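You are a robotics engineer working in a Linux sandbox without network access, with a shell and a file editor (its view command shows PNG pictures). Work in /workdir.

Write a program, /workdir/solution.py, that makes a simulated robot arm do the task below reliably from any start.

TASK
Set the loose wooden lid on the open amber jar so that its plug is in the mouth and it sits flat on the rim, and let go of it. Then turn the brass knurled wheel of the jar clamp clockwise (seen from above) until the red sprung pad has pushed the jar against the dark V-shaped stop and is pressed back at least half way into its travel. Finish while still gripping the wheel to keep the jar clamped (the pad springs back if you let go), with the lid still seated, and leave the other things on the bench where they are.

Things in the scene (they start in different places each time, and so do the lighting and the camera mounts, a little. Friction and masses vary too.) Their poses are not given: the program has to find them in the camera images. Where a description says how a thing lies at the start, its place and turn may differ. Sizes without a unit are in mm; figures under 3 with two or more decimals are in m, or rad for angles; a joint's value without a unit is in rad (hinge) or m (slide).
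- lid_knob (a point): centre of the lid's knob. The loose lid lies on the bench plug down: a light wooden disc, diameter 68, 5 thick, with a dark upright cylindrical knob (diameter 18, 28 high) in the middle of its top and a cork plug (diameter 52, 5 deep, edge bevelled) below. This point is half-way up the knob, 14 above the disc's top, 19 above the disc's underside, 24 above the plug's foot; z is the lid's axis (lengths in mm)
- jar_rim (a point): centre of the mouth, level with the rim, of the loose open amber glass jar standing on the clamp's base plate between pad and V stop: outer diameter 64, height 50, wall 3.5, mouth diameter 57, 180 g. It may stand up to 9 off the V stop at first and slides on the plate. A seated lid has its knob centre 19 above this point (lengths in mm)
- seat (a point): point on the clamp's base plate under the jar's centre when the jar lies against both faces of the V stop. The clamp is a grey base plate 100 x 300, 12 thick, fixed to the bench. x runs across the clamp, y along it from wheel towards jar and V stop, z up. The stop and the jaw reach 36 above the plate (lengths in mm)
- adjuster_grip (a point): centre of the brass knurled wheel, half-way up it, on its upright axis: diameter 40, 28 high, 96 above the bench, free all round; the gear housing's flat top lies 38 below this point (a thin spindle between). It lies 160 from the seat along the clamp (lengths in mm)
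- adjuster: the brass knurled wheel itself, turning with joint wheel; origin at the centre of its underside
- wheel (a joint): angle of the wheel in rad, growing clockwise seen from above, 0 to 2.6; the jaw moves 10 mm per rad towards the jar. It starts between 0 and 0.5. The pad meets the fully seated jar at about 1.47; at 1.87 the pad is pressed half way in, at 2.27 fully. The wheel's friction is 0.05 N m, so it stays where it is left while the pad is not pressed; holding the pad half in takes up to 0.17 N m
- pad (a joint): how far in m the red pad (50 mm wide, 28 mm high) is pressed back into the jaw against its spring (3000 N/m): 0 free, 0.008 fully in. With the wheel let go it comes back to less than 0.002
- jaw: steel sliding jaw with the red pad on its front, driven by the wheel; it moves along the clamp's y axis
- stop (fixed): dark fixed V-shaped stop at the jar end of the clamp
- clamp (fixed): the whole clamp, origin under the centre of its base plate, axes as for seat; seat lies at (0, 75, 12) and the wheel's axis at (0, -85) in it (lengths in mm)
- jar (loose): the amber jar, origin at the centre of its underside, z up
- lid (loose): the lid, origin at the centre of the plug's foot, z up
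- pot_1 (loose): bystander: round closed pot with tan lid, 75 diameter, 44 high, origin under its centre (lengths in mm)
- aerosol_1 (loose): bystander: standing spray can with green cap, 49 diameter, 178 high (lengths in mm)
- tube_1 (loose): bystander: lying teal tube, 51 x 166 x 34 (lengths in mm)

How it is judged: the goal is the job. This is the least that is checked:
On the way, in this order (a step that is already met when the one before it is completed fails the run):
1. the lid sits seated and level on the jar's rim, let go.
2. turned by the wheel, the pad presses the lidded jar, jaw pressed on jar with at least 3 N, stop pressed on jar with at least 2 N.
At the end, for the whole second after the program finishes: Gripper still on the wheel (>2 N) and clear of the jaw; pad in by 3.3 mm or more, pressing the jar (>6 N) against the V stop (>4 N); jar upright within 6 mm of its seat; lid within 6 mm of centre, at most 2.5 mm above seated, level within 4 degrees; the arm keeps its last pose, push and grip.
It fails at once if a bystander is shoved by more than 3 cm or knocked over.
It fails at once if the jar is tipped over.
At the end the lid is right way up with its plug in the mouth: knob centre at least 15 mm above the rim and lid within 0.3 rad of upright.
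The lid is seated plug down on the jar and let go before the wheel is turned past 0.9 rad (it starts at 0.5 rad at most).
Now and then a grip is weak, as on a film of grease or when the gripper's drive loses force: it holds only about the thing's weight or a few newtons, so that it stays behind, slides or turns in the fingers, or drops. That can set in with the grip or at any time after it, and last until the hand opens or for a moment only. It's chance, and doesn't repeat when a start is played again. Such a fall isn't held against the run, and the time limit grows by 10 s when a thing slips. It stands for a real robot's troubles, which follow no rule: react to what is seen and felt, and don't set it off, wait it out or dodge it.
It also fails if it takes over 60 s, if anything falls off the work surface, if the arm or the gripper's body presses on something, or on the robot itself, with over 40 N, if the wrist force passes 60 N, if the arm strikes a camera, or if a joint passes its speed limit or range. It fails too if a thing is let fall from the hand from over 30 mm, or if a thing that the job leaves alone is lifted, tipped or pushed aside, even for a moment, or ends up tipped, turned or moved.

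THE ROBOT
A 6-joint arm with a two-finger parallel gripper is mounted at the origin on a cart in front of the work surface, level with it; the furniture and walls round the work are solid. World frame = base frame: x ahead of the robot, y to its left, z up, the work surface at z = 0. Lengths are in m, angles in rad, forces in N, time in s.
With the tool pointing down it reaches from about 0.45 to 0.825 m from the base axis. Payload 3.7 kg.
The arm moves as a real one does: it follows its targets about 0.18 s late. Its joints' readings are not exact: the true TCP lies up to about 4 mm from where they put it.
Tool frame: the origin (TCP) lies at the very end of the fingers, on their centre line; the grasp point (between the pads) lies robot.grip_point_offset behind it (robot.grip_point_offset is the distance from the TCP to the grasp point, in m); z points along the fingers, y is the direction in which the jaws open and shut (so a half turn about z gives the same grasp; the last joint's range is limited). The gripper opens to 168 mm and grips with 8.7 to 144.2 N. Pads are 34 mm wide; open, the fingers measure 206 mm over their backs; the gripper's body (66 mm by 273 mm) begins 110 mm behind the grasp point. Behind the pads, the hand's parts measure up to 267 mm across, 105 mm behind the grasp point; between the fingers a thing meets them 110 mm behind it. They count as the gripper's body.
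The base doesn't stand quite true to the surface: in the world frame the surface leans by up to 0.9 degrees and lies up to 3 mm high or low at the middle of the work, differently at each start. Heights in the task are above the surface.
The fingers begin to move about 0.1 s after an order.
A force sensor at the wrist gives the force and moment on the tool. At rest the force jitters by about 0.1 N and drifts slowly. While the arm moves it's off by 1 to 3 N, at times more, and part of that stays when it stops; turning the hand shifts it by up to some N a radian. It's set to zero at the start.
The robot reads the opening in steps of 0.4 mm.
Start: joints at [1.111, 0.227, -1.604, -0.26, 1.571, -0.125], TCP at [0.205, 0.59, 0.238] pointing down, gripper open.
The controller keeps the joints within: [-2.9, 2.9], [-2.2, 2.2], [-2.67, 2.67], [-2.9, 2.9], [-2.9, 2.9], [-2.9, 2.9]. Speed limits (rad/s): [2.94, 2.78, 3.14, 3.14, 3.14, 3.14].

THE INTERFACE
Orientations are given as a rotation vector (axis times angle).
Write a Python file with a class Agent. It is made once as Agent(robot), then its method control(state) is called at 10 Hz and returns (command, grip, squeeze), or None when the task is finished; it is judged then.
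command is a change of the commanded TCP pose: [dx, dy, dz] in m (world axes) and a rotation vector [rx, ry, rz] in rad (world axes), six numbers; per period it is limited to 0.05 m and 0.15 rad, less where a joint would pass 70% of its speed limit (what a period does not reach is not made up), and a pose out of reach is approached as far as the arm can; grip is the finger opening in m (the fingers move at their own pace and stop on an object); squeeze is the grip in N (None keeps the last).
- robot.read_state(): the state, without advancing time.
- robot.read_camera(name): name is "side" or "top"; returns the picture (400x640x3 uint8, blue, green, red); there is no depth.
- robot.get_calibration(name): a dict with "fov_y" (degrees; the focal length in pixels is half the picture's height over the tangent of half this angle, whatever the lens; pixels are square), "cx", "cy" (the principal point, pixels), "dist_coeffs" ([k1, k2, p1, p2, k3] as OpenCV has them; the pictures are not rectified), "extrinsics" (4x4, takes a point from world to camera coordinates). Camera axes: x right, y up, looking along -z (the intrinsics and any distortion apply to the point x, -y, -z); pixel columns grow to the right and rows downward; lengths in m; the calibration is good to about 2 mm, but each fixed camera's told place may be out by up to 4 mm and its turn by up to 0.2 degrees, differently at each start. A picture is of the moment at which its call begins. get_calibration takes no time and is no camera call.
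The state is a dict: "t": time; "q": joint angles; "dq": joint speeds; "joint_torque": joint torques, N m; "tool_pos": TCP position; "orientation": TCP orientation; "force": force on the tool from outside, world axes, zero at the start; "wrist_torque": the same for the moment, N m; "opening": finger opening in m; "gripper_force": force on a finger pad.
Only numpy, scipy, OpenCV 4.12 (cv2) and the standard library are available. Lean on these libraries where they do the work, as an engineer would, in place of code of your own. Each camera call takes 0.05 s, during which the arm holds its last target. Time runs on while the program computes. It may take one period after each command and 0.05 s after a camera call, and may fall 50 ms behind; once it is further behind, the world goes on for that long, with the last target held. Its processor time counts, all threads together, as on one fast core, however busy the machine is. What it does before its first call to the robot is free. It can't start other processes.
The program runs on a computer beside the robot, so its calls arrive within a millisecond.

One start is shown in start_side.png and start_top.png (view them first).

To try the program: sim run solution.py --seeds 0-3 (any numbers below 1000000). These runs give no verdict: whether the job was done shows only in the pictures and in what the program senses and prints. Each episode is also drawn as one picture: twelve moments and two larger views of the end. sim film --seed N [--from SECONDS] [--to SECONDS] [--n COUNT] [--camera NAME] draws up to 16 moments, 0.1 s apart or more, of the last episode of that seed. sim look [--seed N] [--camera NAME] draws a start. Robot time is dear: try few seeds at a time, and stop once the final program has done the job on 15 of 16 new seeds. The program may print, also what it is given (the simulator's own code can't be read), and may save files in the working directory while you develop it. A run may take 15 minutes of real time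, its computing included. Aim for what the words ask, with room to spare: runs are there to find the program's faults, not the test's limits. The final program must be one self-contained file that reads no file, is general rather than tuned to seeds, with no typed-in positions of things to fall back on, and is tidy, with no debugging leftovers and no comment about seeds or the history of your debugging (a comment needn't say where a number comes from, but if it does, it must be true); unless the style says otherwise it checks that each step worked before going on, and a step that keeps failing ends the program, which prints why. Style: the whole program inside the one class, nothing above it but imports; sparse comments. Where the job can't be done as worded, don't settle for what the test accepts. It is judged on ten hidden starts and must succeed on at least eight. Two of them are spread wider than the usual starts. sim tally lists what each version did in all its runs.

View /workdir/start_side.png

View /workdir/start_top.png

```bash
cd /workdir; ls -la; sim --help; sim run --help; sim look --help; sim film --help; nproc; python3 -c "import cv2,scipy,numpy;print(cv2.__version__,scipy.__version__,numpy.__version__)"
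```

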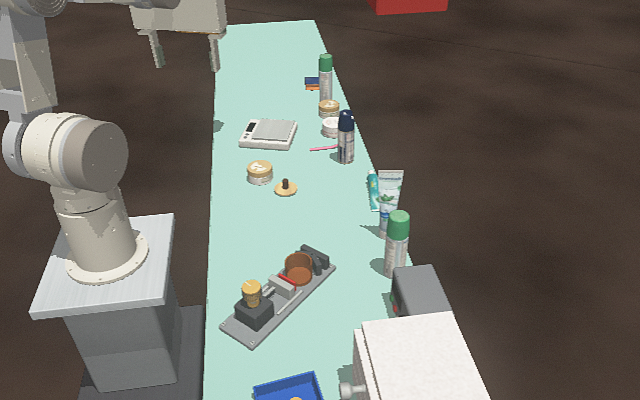

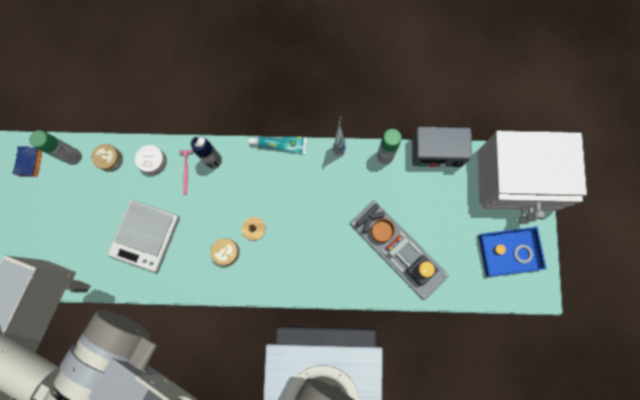

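```text
total 724
drwxr-xr-x  3 agent agent   4096 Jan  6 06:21 .
drwxr-xr-x 23 root  root    4096 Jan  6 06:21 ..
drwxr-xr-x  2 agent agent   4096 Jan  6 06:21 pics
-rw-r--r--  1 agent agent 408071 Jan  1  1970 start_side.png
-rw-r--r--  1 agent agent 316285 Jan  1  1970 start_top.png
usage: sim [-h] {run,look,film,tally} ...

positional arguments:
  {run,look,film,tally}

options:
  -h, --help            show this help message and exit
usage: sim run [-h] [--seeds SEEDS] [--film] program

positional arguments:
  program

options:
  -h, --help     show this help message and exit
  --seeds SEEDS
  --film
usage: sim look [-h] [--seed SEED] [--camera CAMERA]

options:
  -h, --help       show this help message and exit
  --seed SEED
  --camera CAMERA
usage: sim film [-h] [--seed SEED] [--from START] [--to STOP] [--n N]
                [--camera CAMERA]

options:
  -h, --help       show this help message and exit
  --seed SEED
  --from START
  --to STOP
  --n N
  --camera CAMERA
4
4.12.0 1.16.1 2.3.5
```

```bash
cd /workdir; sim tally; for s in 0 1 2 3; do sim look --seed $s; done; ls -la pics
```

```text
no runs yet
picture: /workdir/pics/look_1.png
picture: /workdir/pics/look_2.png
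picture: /workdir/pics/look_3.png
picture: /workdir/pics/look_4.png
total 1592
drwxr-xr-x 2 agent agent   4096 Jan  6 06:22 .
drwxr-xr-x 3 agent agent   4096 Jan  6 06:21 ..
-rw-r--r-- 1 agent agent 403864 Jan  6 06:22 look_1.png
-rw-r--r-- 1 agent agent 407847 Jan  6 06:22 look_2.png
-rw-r--r-- 1 agent agent 400354 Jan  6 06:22 look_3.png
-rw-r--r-- 1 agent agent 402304 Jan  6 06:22 look_4.png
```

```bash
cd /workdir; for s in 0 1 2 3; do sim look --seed $s --camera top; done; python3 -c "
import cv2,numpy as np
im=[cv2.imread(f'pics/look_{i}.png') for i in range(1,9)]
print([i.shape for i in im])
cv2.imwrite('m.png',np.vstack([np.hstack([im[i],im[i+4]]) for i in range(4)]))"
```

View /workdir/m.png

```text
picture: /workdir/pics/look_5.png
picture: /workdir/pics/look_6.png
picture: /workdir/pics/look_7.png
picture: /workdir/pics/look_8.png
[(400, 640, 3), (400, 640, 3), (400, 640, 3), (400, 640, 3), (400, 640, 3), (400, 640, 3), (400, 640, 3), (400, 640, 3)]
```

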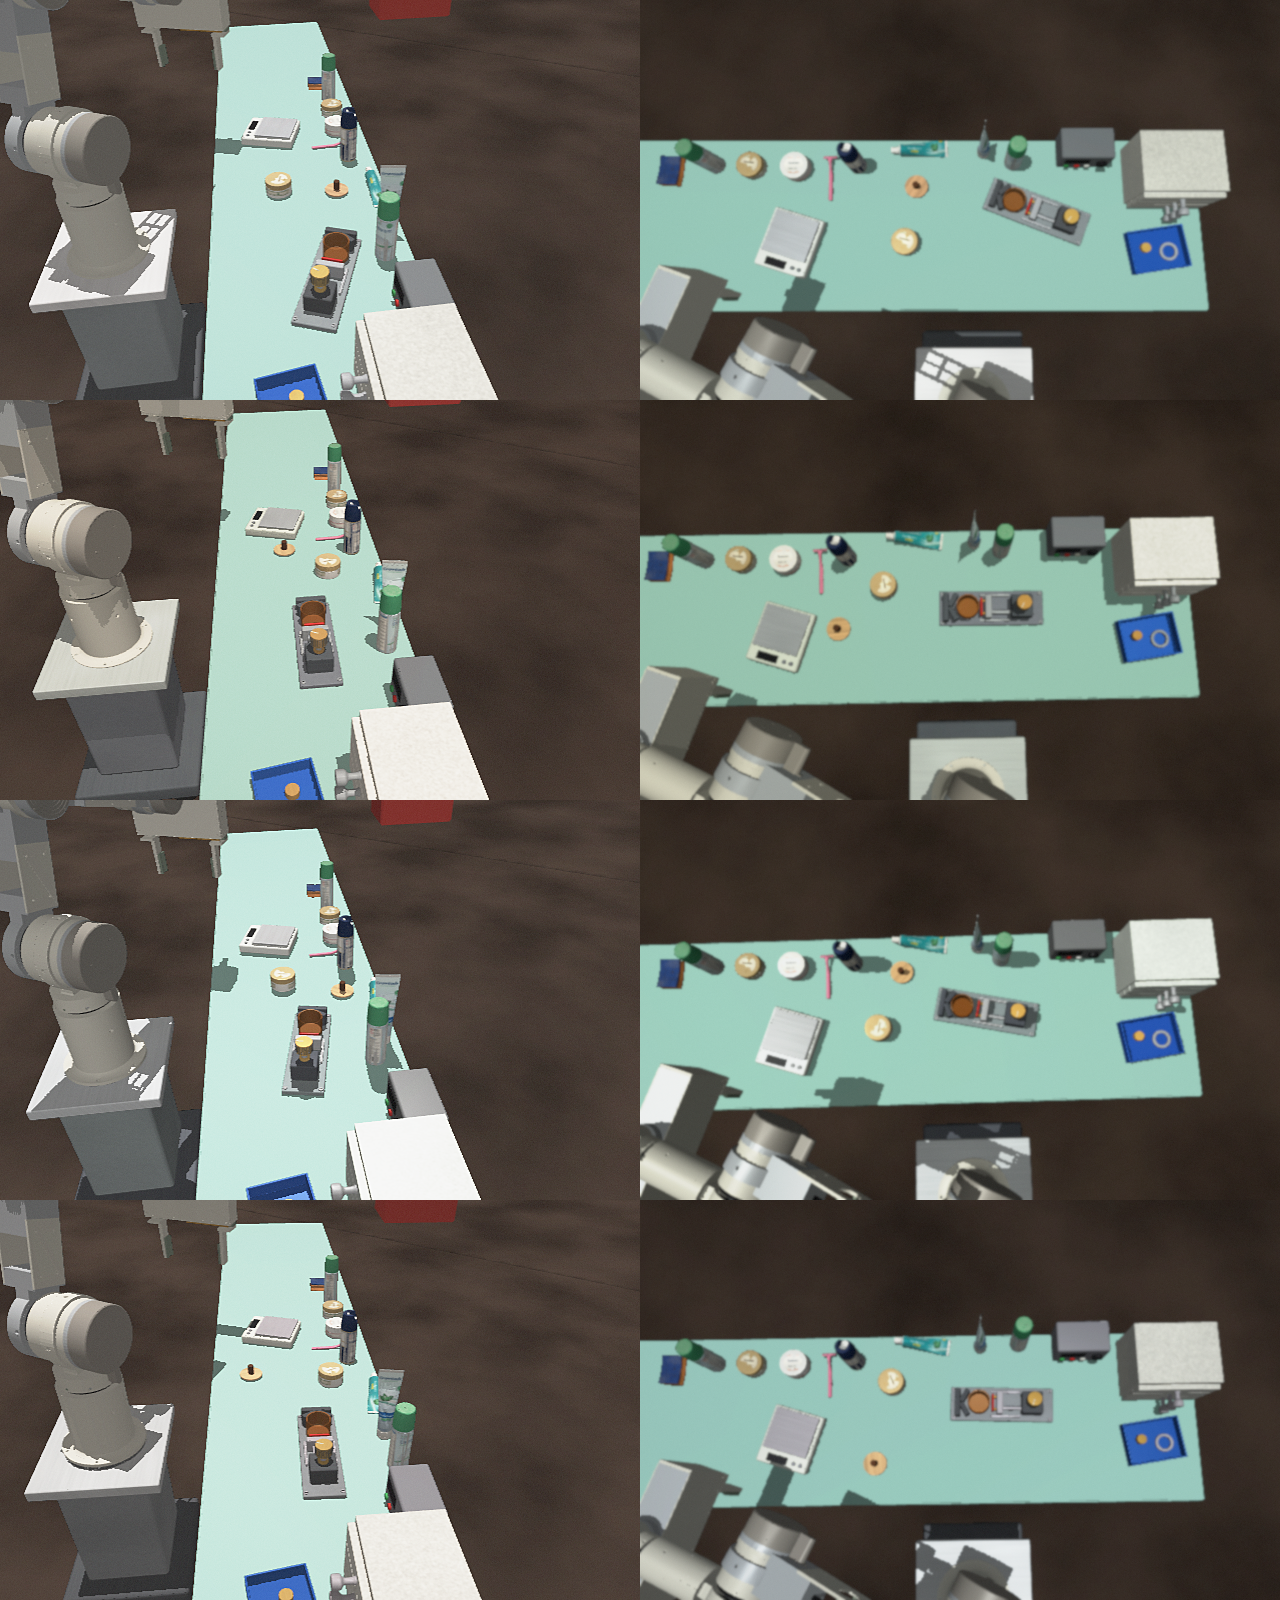

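```bash
cd /workdir; mkdir -p d; cat > probe.py <<'E'
import numpy as np, pickle, time, os
class Agent:
    def __init__(s, robot):
        s.r=robot
    def control(s, st):
        r=s.r
        d={'st':st,'cal':{n:r.get_calibration(n) for n in('side','top')}}
        d['im']={n:[r.read_camera(n) for _ in range(3)] for n in('side','top')}
        k=len(os.listdir('/workdir/d'))
        pickle.dump(d,open('/workdir/d/p%d.pkl'%int(abs(d['cal']['top']['extrinsics'][0][3])*1e6),'wb'))
        print(int(abs(d['cal']['top']['extrinsics'][0][3])*1e6),st,d['cal'],r.grip_point_offset,[a for a in dir(r) if a[0]!='_'])
        return None
E
sim run probe.py --seeds 0-1; ls d; sim tally
```

```text
seed 0: ran (1.6 s)
  peaks (forces smoothed over 0.04 s; joint_speed as a share of its limit): {'wrist_N': 0.04, 'joint_speed': 0.0}
  printed:
    17225 {'t': 0.0, 'q': array([ 1.1108992 ,  0.22662388, -1.60423269, -0.25952162,  1.5708033 ,
           -0.12510647]), 'dq': array([ 6.14430274e-04, -2.90495695e-04, -5.13732538e-04, -6.83057494e-04,
           -1.24950562e-03, -1.78895702e-05]), 'joint_torque': array([-7.89550297e-02, -5.01459470e+01,  3.69941606e+01, -8.80790296e+00,
           -2.92177466e-02,  1.11669948e-02]), 'tool_pos': array([0.20527484, 0.5901658 , 0.23835015]), 'orientation': array([ 2.56031227e+00,  1.82012149e+00, -7.50468787e-04]), 'force': array([0., 0., 0.]), 'wrist_torque': array([-5.36676866e-05, -7.55121496e-04,  4.56780846e-04]), 'gripper_force': 0.0, 'opening': 0.167926} {'side': {'fov_y': 41.842430154700295, 'cx': 318.9687476803922, 'cy': 206.531468457623, 'dist_coeffs': array([0.00228721, 0.        , 0.        , 0.        , 0.        ]), 'extrinsics': array([[ 0.99086204, -0.13348938, -0.01931356, -0.52656949],
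           [ 0.09484568,  0.58777394,  0.80344638, -0.11542344],
           [-0.09589955, -0.79793632,  0.59506378, -1.31760858],
           [ 0.        ,  0.        ,  0.        ,  1.        ]])}, 'top': {'fov_y': 45.46457821023654, 'cx': 327.6646933840205, 'cy': 200.6025927123894, 'dist_coeffs': array([0.00074941, 0.        , 0.        , 0.        , 0.        ]), 'extrinsics': array([[-0.0031761 , -0.99996941, -0.00714827,  0.01722553],
           [ 0.97939214, -0.00455415,  0.20191655, -0.55559732],
           [-0.20194292, -0.00635965,  0.97937664, -1.28841825],
           [ 0.        ,  0.        ,  0.        ,  1.        ]])}} 0.0115 ['IKError', 'get_calibration', 'grip_point_offset', 'read_camera', 'read_state']
seed 1: ran (1.6 s)
  peaks (forces smoothed over 0.04 s; joint_speed as a share of its limit): {'wrist_N': 0.06, 'joint_speed': 0.0}
  printed:
    5527 {'t': 0.0, 'q': array([ 1.11090803,  0.22723057, -1.60495875, -0.25953245,  1.57081347,
           -0.12509857]), 'dq': array([-0.00029733,  0.00026302, -0.00077248,  0.00032077,  0.00145334,
            0.00108427]), 'joint_torque': array([-5.43466667e-01, -4.45882735e+01,  3.37316561e+01, -8.83787665e+00,
           -2.42998200e-02,  2.60317513e-02]), 'tool_pos': array([0.20512085, 0.58987442, 0.23758126]), 'orientation': array([ 2.55980812,  1.81976485, -0.00258668]), 'force': array([0., 0., 0.]), 'wrist_torque': array([0.00875229, 0.00583452, 0.00329796]), 'gripper_force': 0.0, 'opening': 0.167926} {'side': {'fov_y': 41.842430154700295, 'cx': 318.9687476803922, 'cy': 206.531468457623, 'dist_coeffs': array([0.00228721, 0.        , 0.        , 0.        , 0.        ]), 'extrinsics': array([[ 0.99344909, -0.11235895, -0.02084139, -0.53015617],
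           [ 0.08668123,  0.62207592,  0.77814389, -0.08892126],
           [-0.07446651, -0.7748529 ,  0.62774017, -1.33748638],
           [ 0.        ,  0.        ,  0.        ,  1.        ]])}, 'top': {'fov_y': 45.46457821023654, 'cx': 327.6646933840205, 'cy': 200.6025927123894, 'dist_coeffs': array([0.00074941, 0.        , 0.        , 0.        , 0.        ]), 'extrinsics': array([[-0.01902464, -0.99980247,  0.00575133,  0.00552714],
           [ 0.98598741, -0.01780762,  0.16586658, -0.52599855],
           [-0.1657314 ,  0.00882629,  0.98613143, -1.30216903],
           [ 0.        ,  0.        ,  0.        ,  1.        ]])}} 0.0115 ['IKError', 'get_calibration', 'grip_point_offset', 'read_camera', 'read_state']
2 run
p17225.pkl
p5527.pkl
version 1, probe.py: 2 runs, on seeds 0-1; peak wrist force 0 N, highest fall 0 mm, largest shift of a thing to be left alone 0 mm
The program as it stands hasn't run.
```

```bash
cd /workdir; python3 -c "
import cv2,numpy as np,pickle
d=pickle.load(open('d/p17225.pkl','rb'))
for n in ('side','top'):
  E=d['cal'][n]['extrinsics'];print(np.linalg.inv(E)[:3,3])
  a=np.array(d['im'][n]).astype(float);print(a.std(0,ddof=1).mean())
s=d['im']['side'][0][160:340,250:410];t=d['im']['top'][0][120:260,240:460]
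s=cv2.resize(s,None,fx=6,fy=6,interpolation=cv2.INTER_NEAREST);t=cv2.resize(t,None,fx=6,fy=6,interpolation=cv2.INTER_NEAREST)
cv2.imwrite('s.png',s);cv2.imwrite('t.png',t)"
```

View /workdir/s.png

View /workdir/t.png

```text
[ 0.40634706 -1.05381629  0.86662775]
1.7906159512327964
[0.28401541 0.00650084 1.37415417]
0.945743846186721
```

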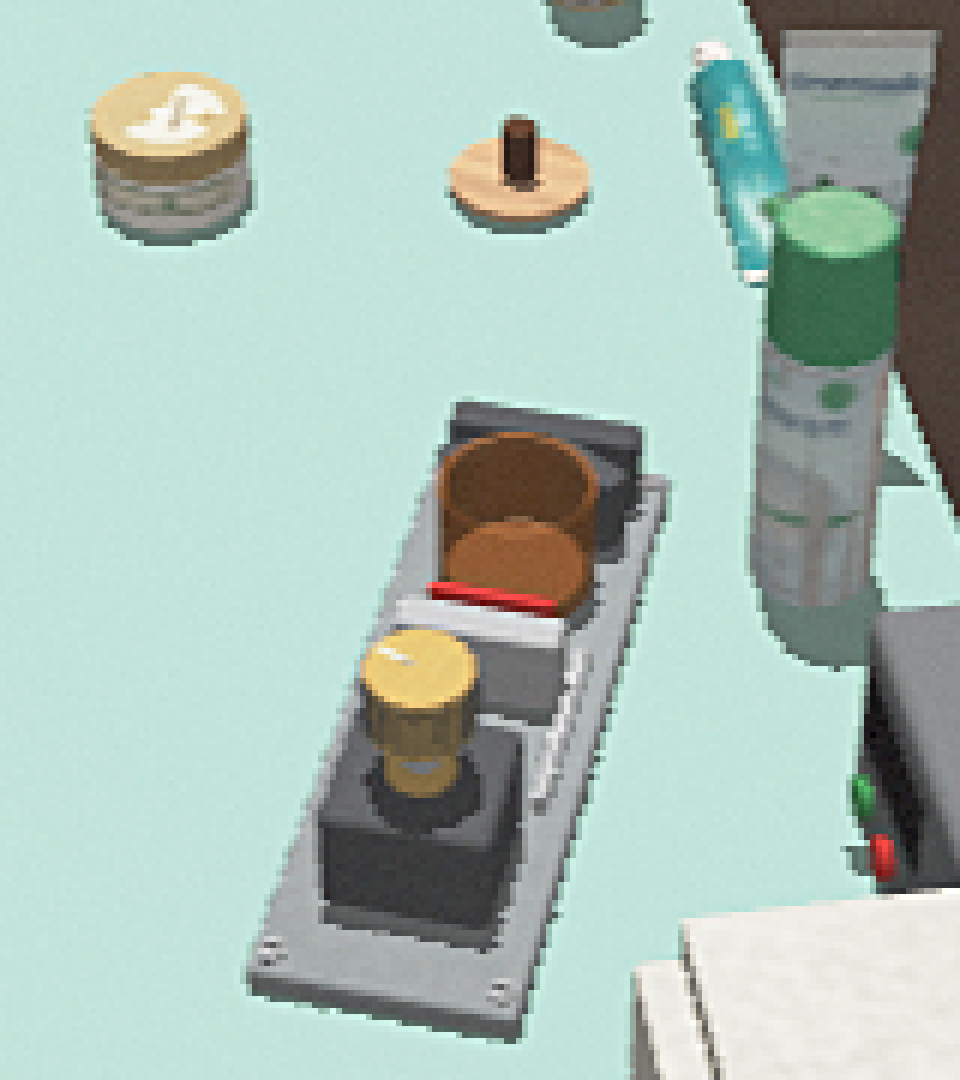

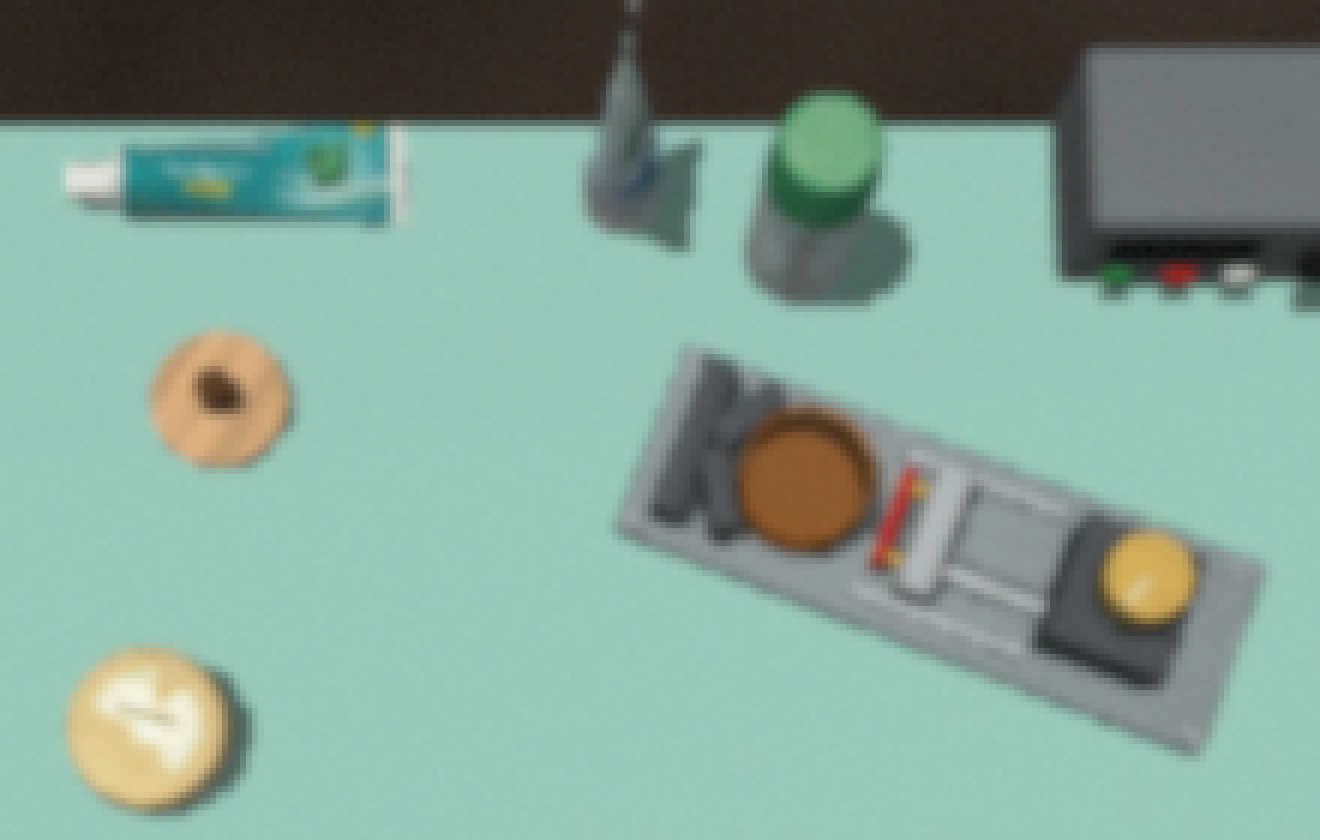

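```bash
cd /workdir; mkdir -p L; for s in $(seq 4 27); do f=$(sim look --seed $s --camera top | sed 's/picture: //'); cp $f L/top_$s.png; done; python3 -c "
import cv2,numpy as np
im=[cv2.imread(f'L/top_{i}.png')[100:330,100:600] for i in range(4,28)]
cv2.imwrite('m.png',np.vstack([np.hstack(im[i:i+4]) for i in range(0,24,4)]))"
```

View /workdir/m.png

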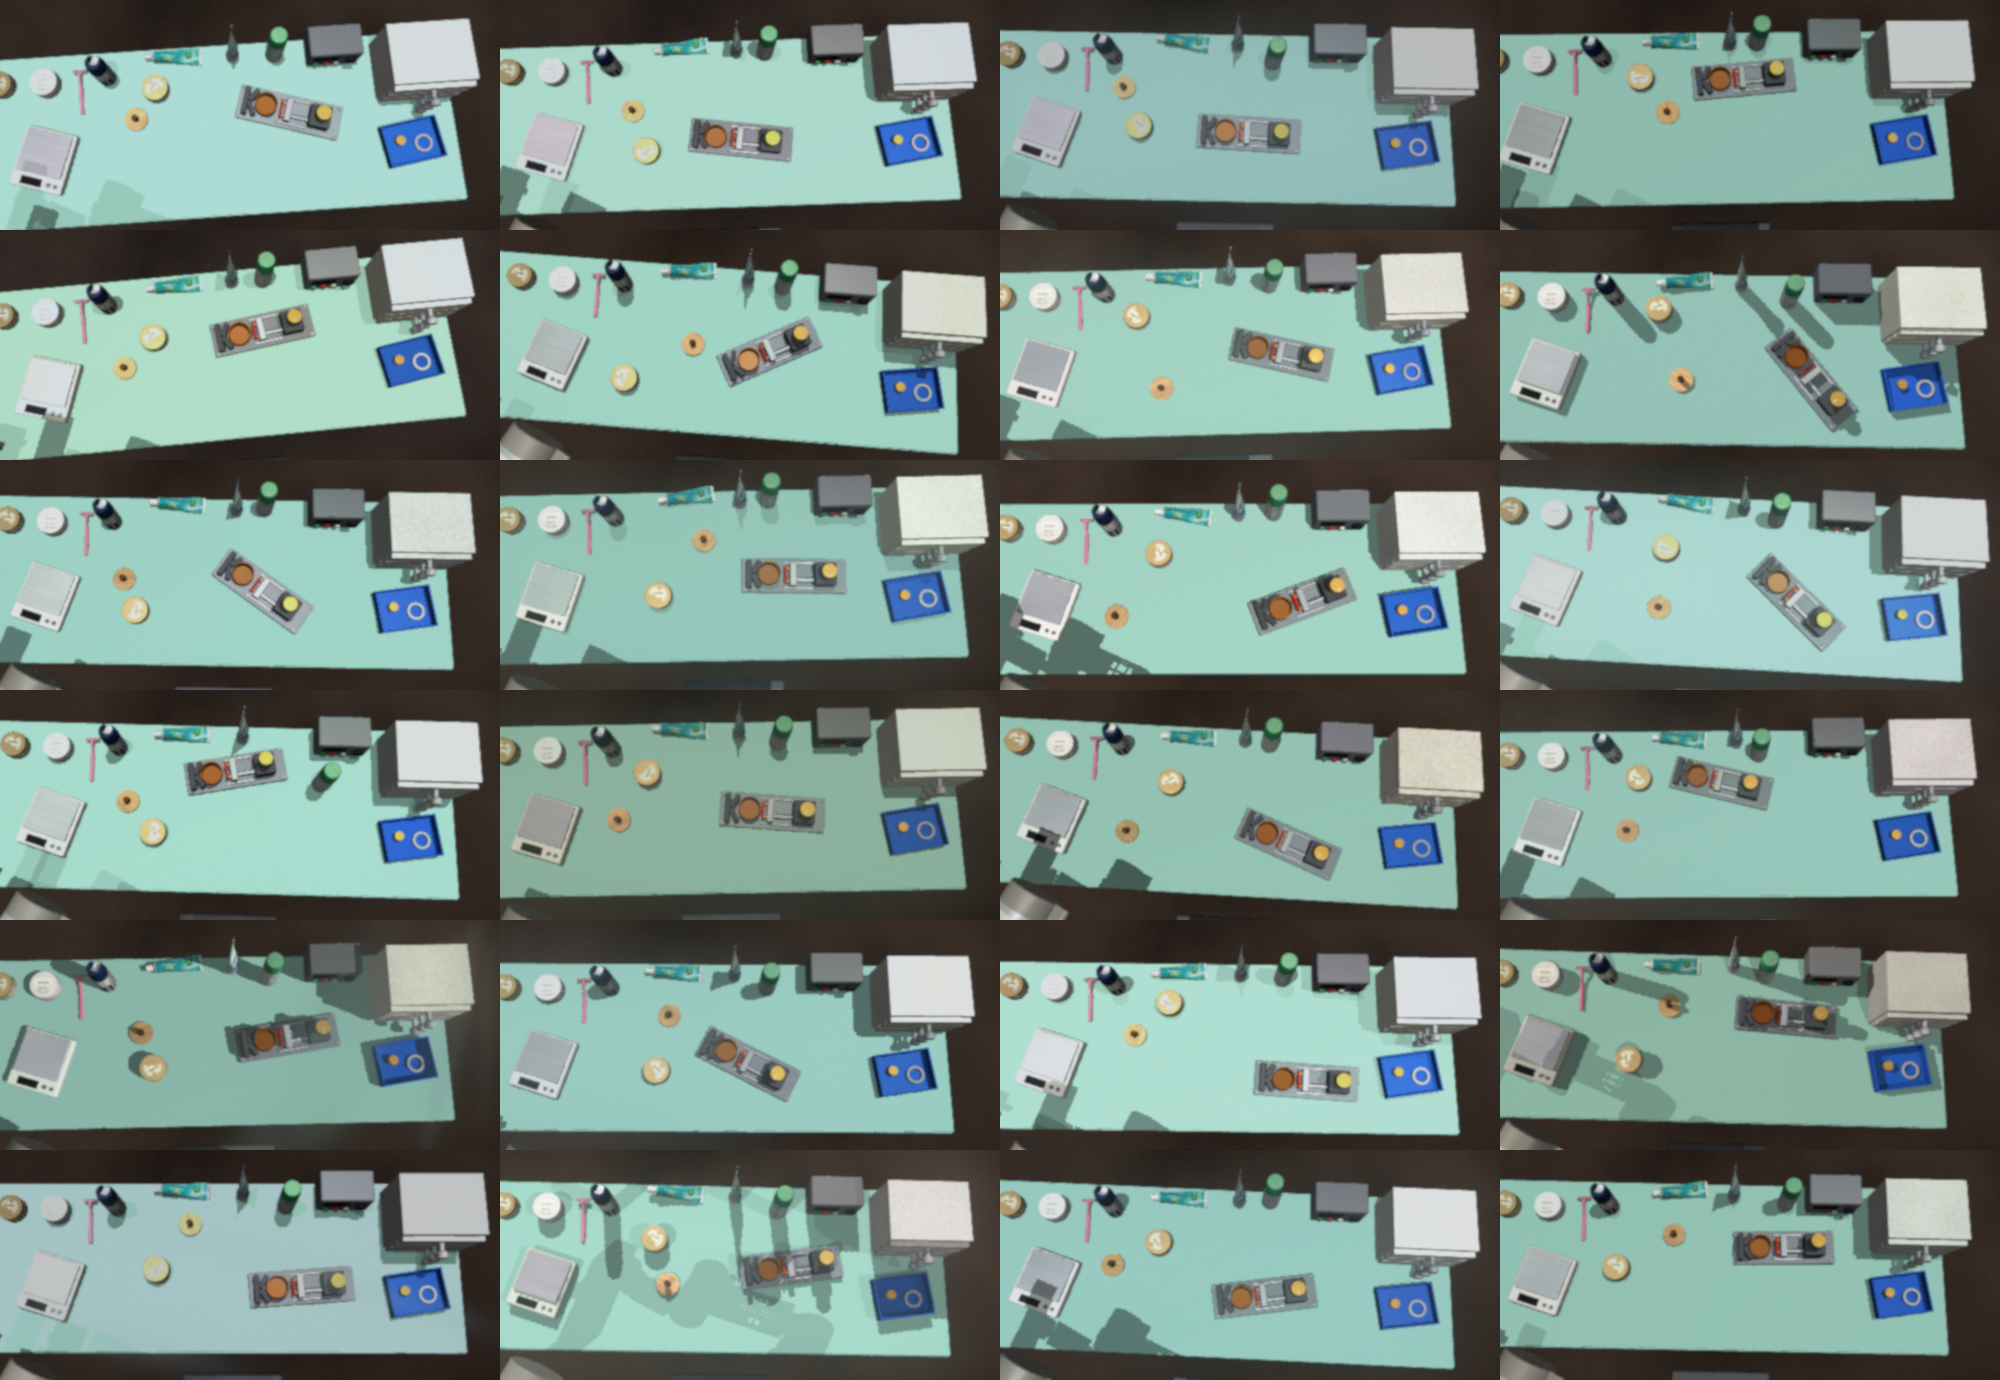

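```bash
cd /workdir; cat > probe.py <<'E'
import numpy as np, pickle
class Agent:
    def __init__(s, robot):
        s.r=robot
    def control(s, st):
        r=s.r
        d={'st':st,'cal':{n:r.get_calibration(n) for n in('side','top')}}
        d['im']={n:[r.read_camera(n) for _ in range(1)] for n in('side','top')}
        pickle.dump(d,open('/workdir/d/last.pkl','wb'))
        return None
E
mv d/p17225.pkl d/s0.pkl; mv d/p5527.pkl d/s1.pkl
for s in 6 8 11 16 19 20 23 24 25; do sim run probe.py --seeds $s | head -1; mv d/last.pkl d/s$s.pkl; done
python3 -c "
import cv2,numpy as np,pickle
im=[cv2.resize(pickle.load(open(f'd/s{i}.pkl','rb'))['im']['side'][0][90:380,200:460],None,fx=2,fy=2) for i in (6,8,11,16,19,20,23,24,25)]
cv2.imwrite('m.png',np.vstack([np.hstack(im[i:i+3]) for i in range(0,9,3)]))"
```

View /workdir/m.png

```text
seed 6: ran (1.4 s)
seed 8: ran (1.4 s)
seed 11: ran (1.4 s)
seed 16: ran (1.4 s)
seed 19: ran (1.4 s)
seed 20: ran (1.4 s)
seed 23: ran (1.4 s)
seed 24: ran (1.4 s)
seed 25: ran (1.4 s)
```

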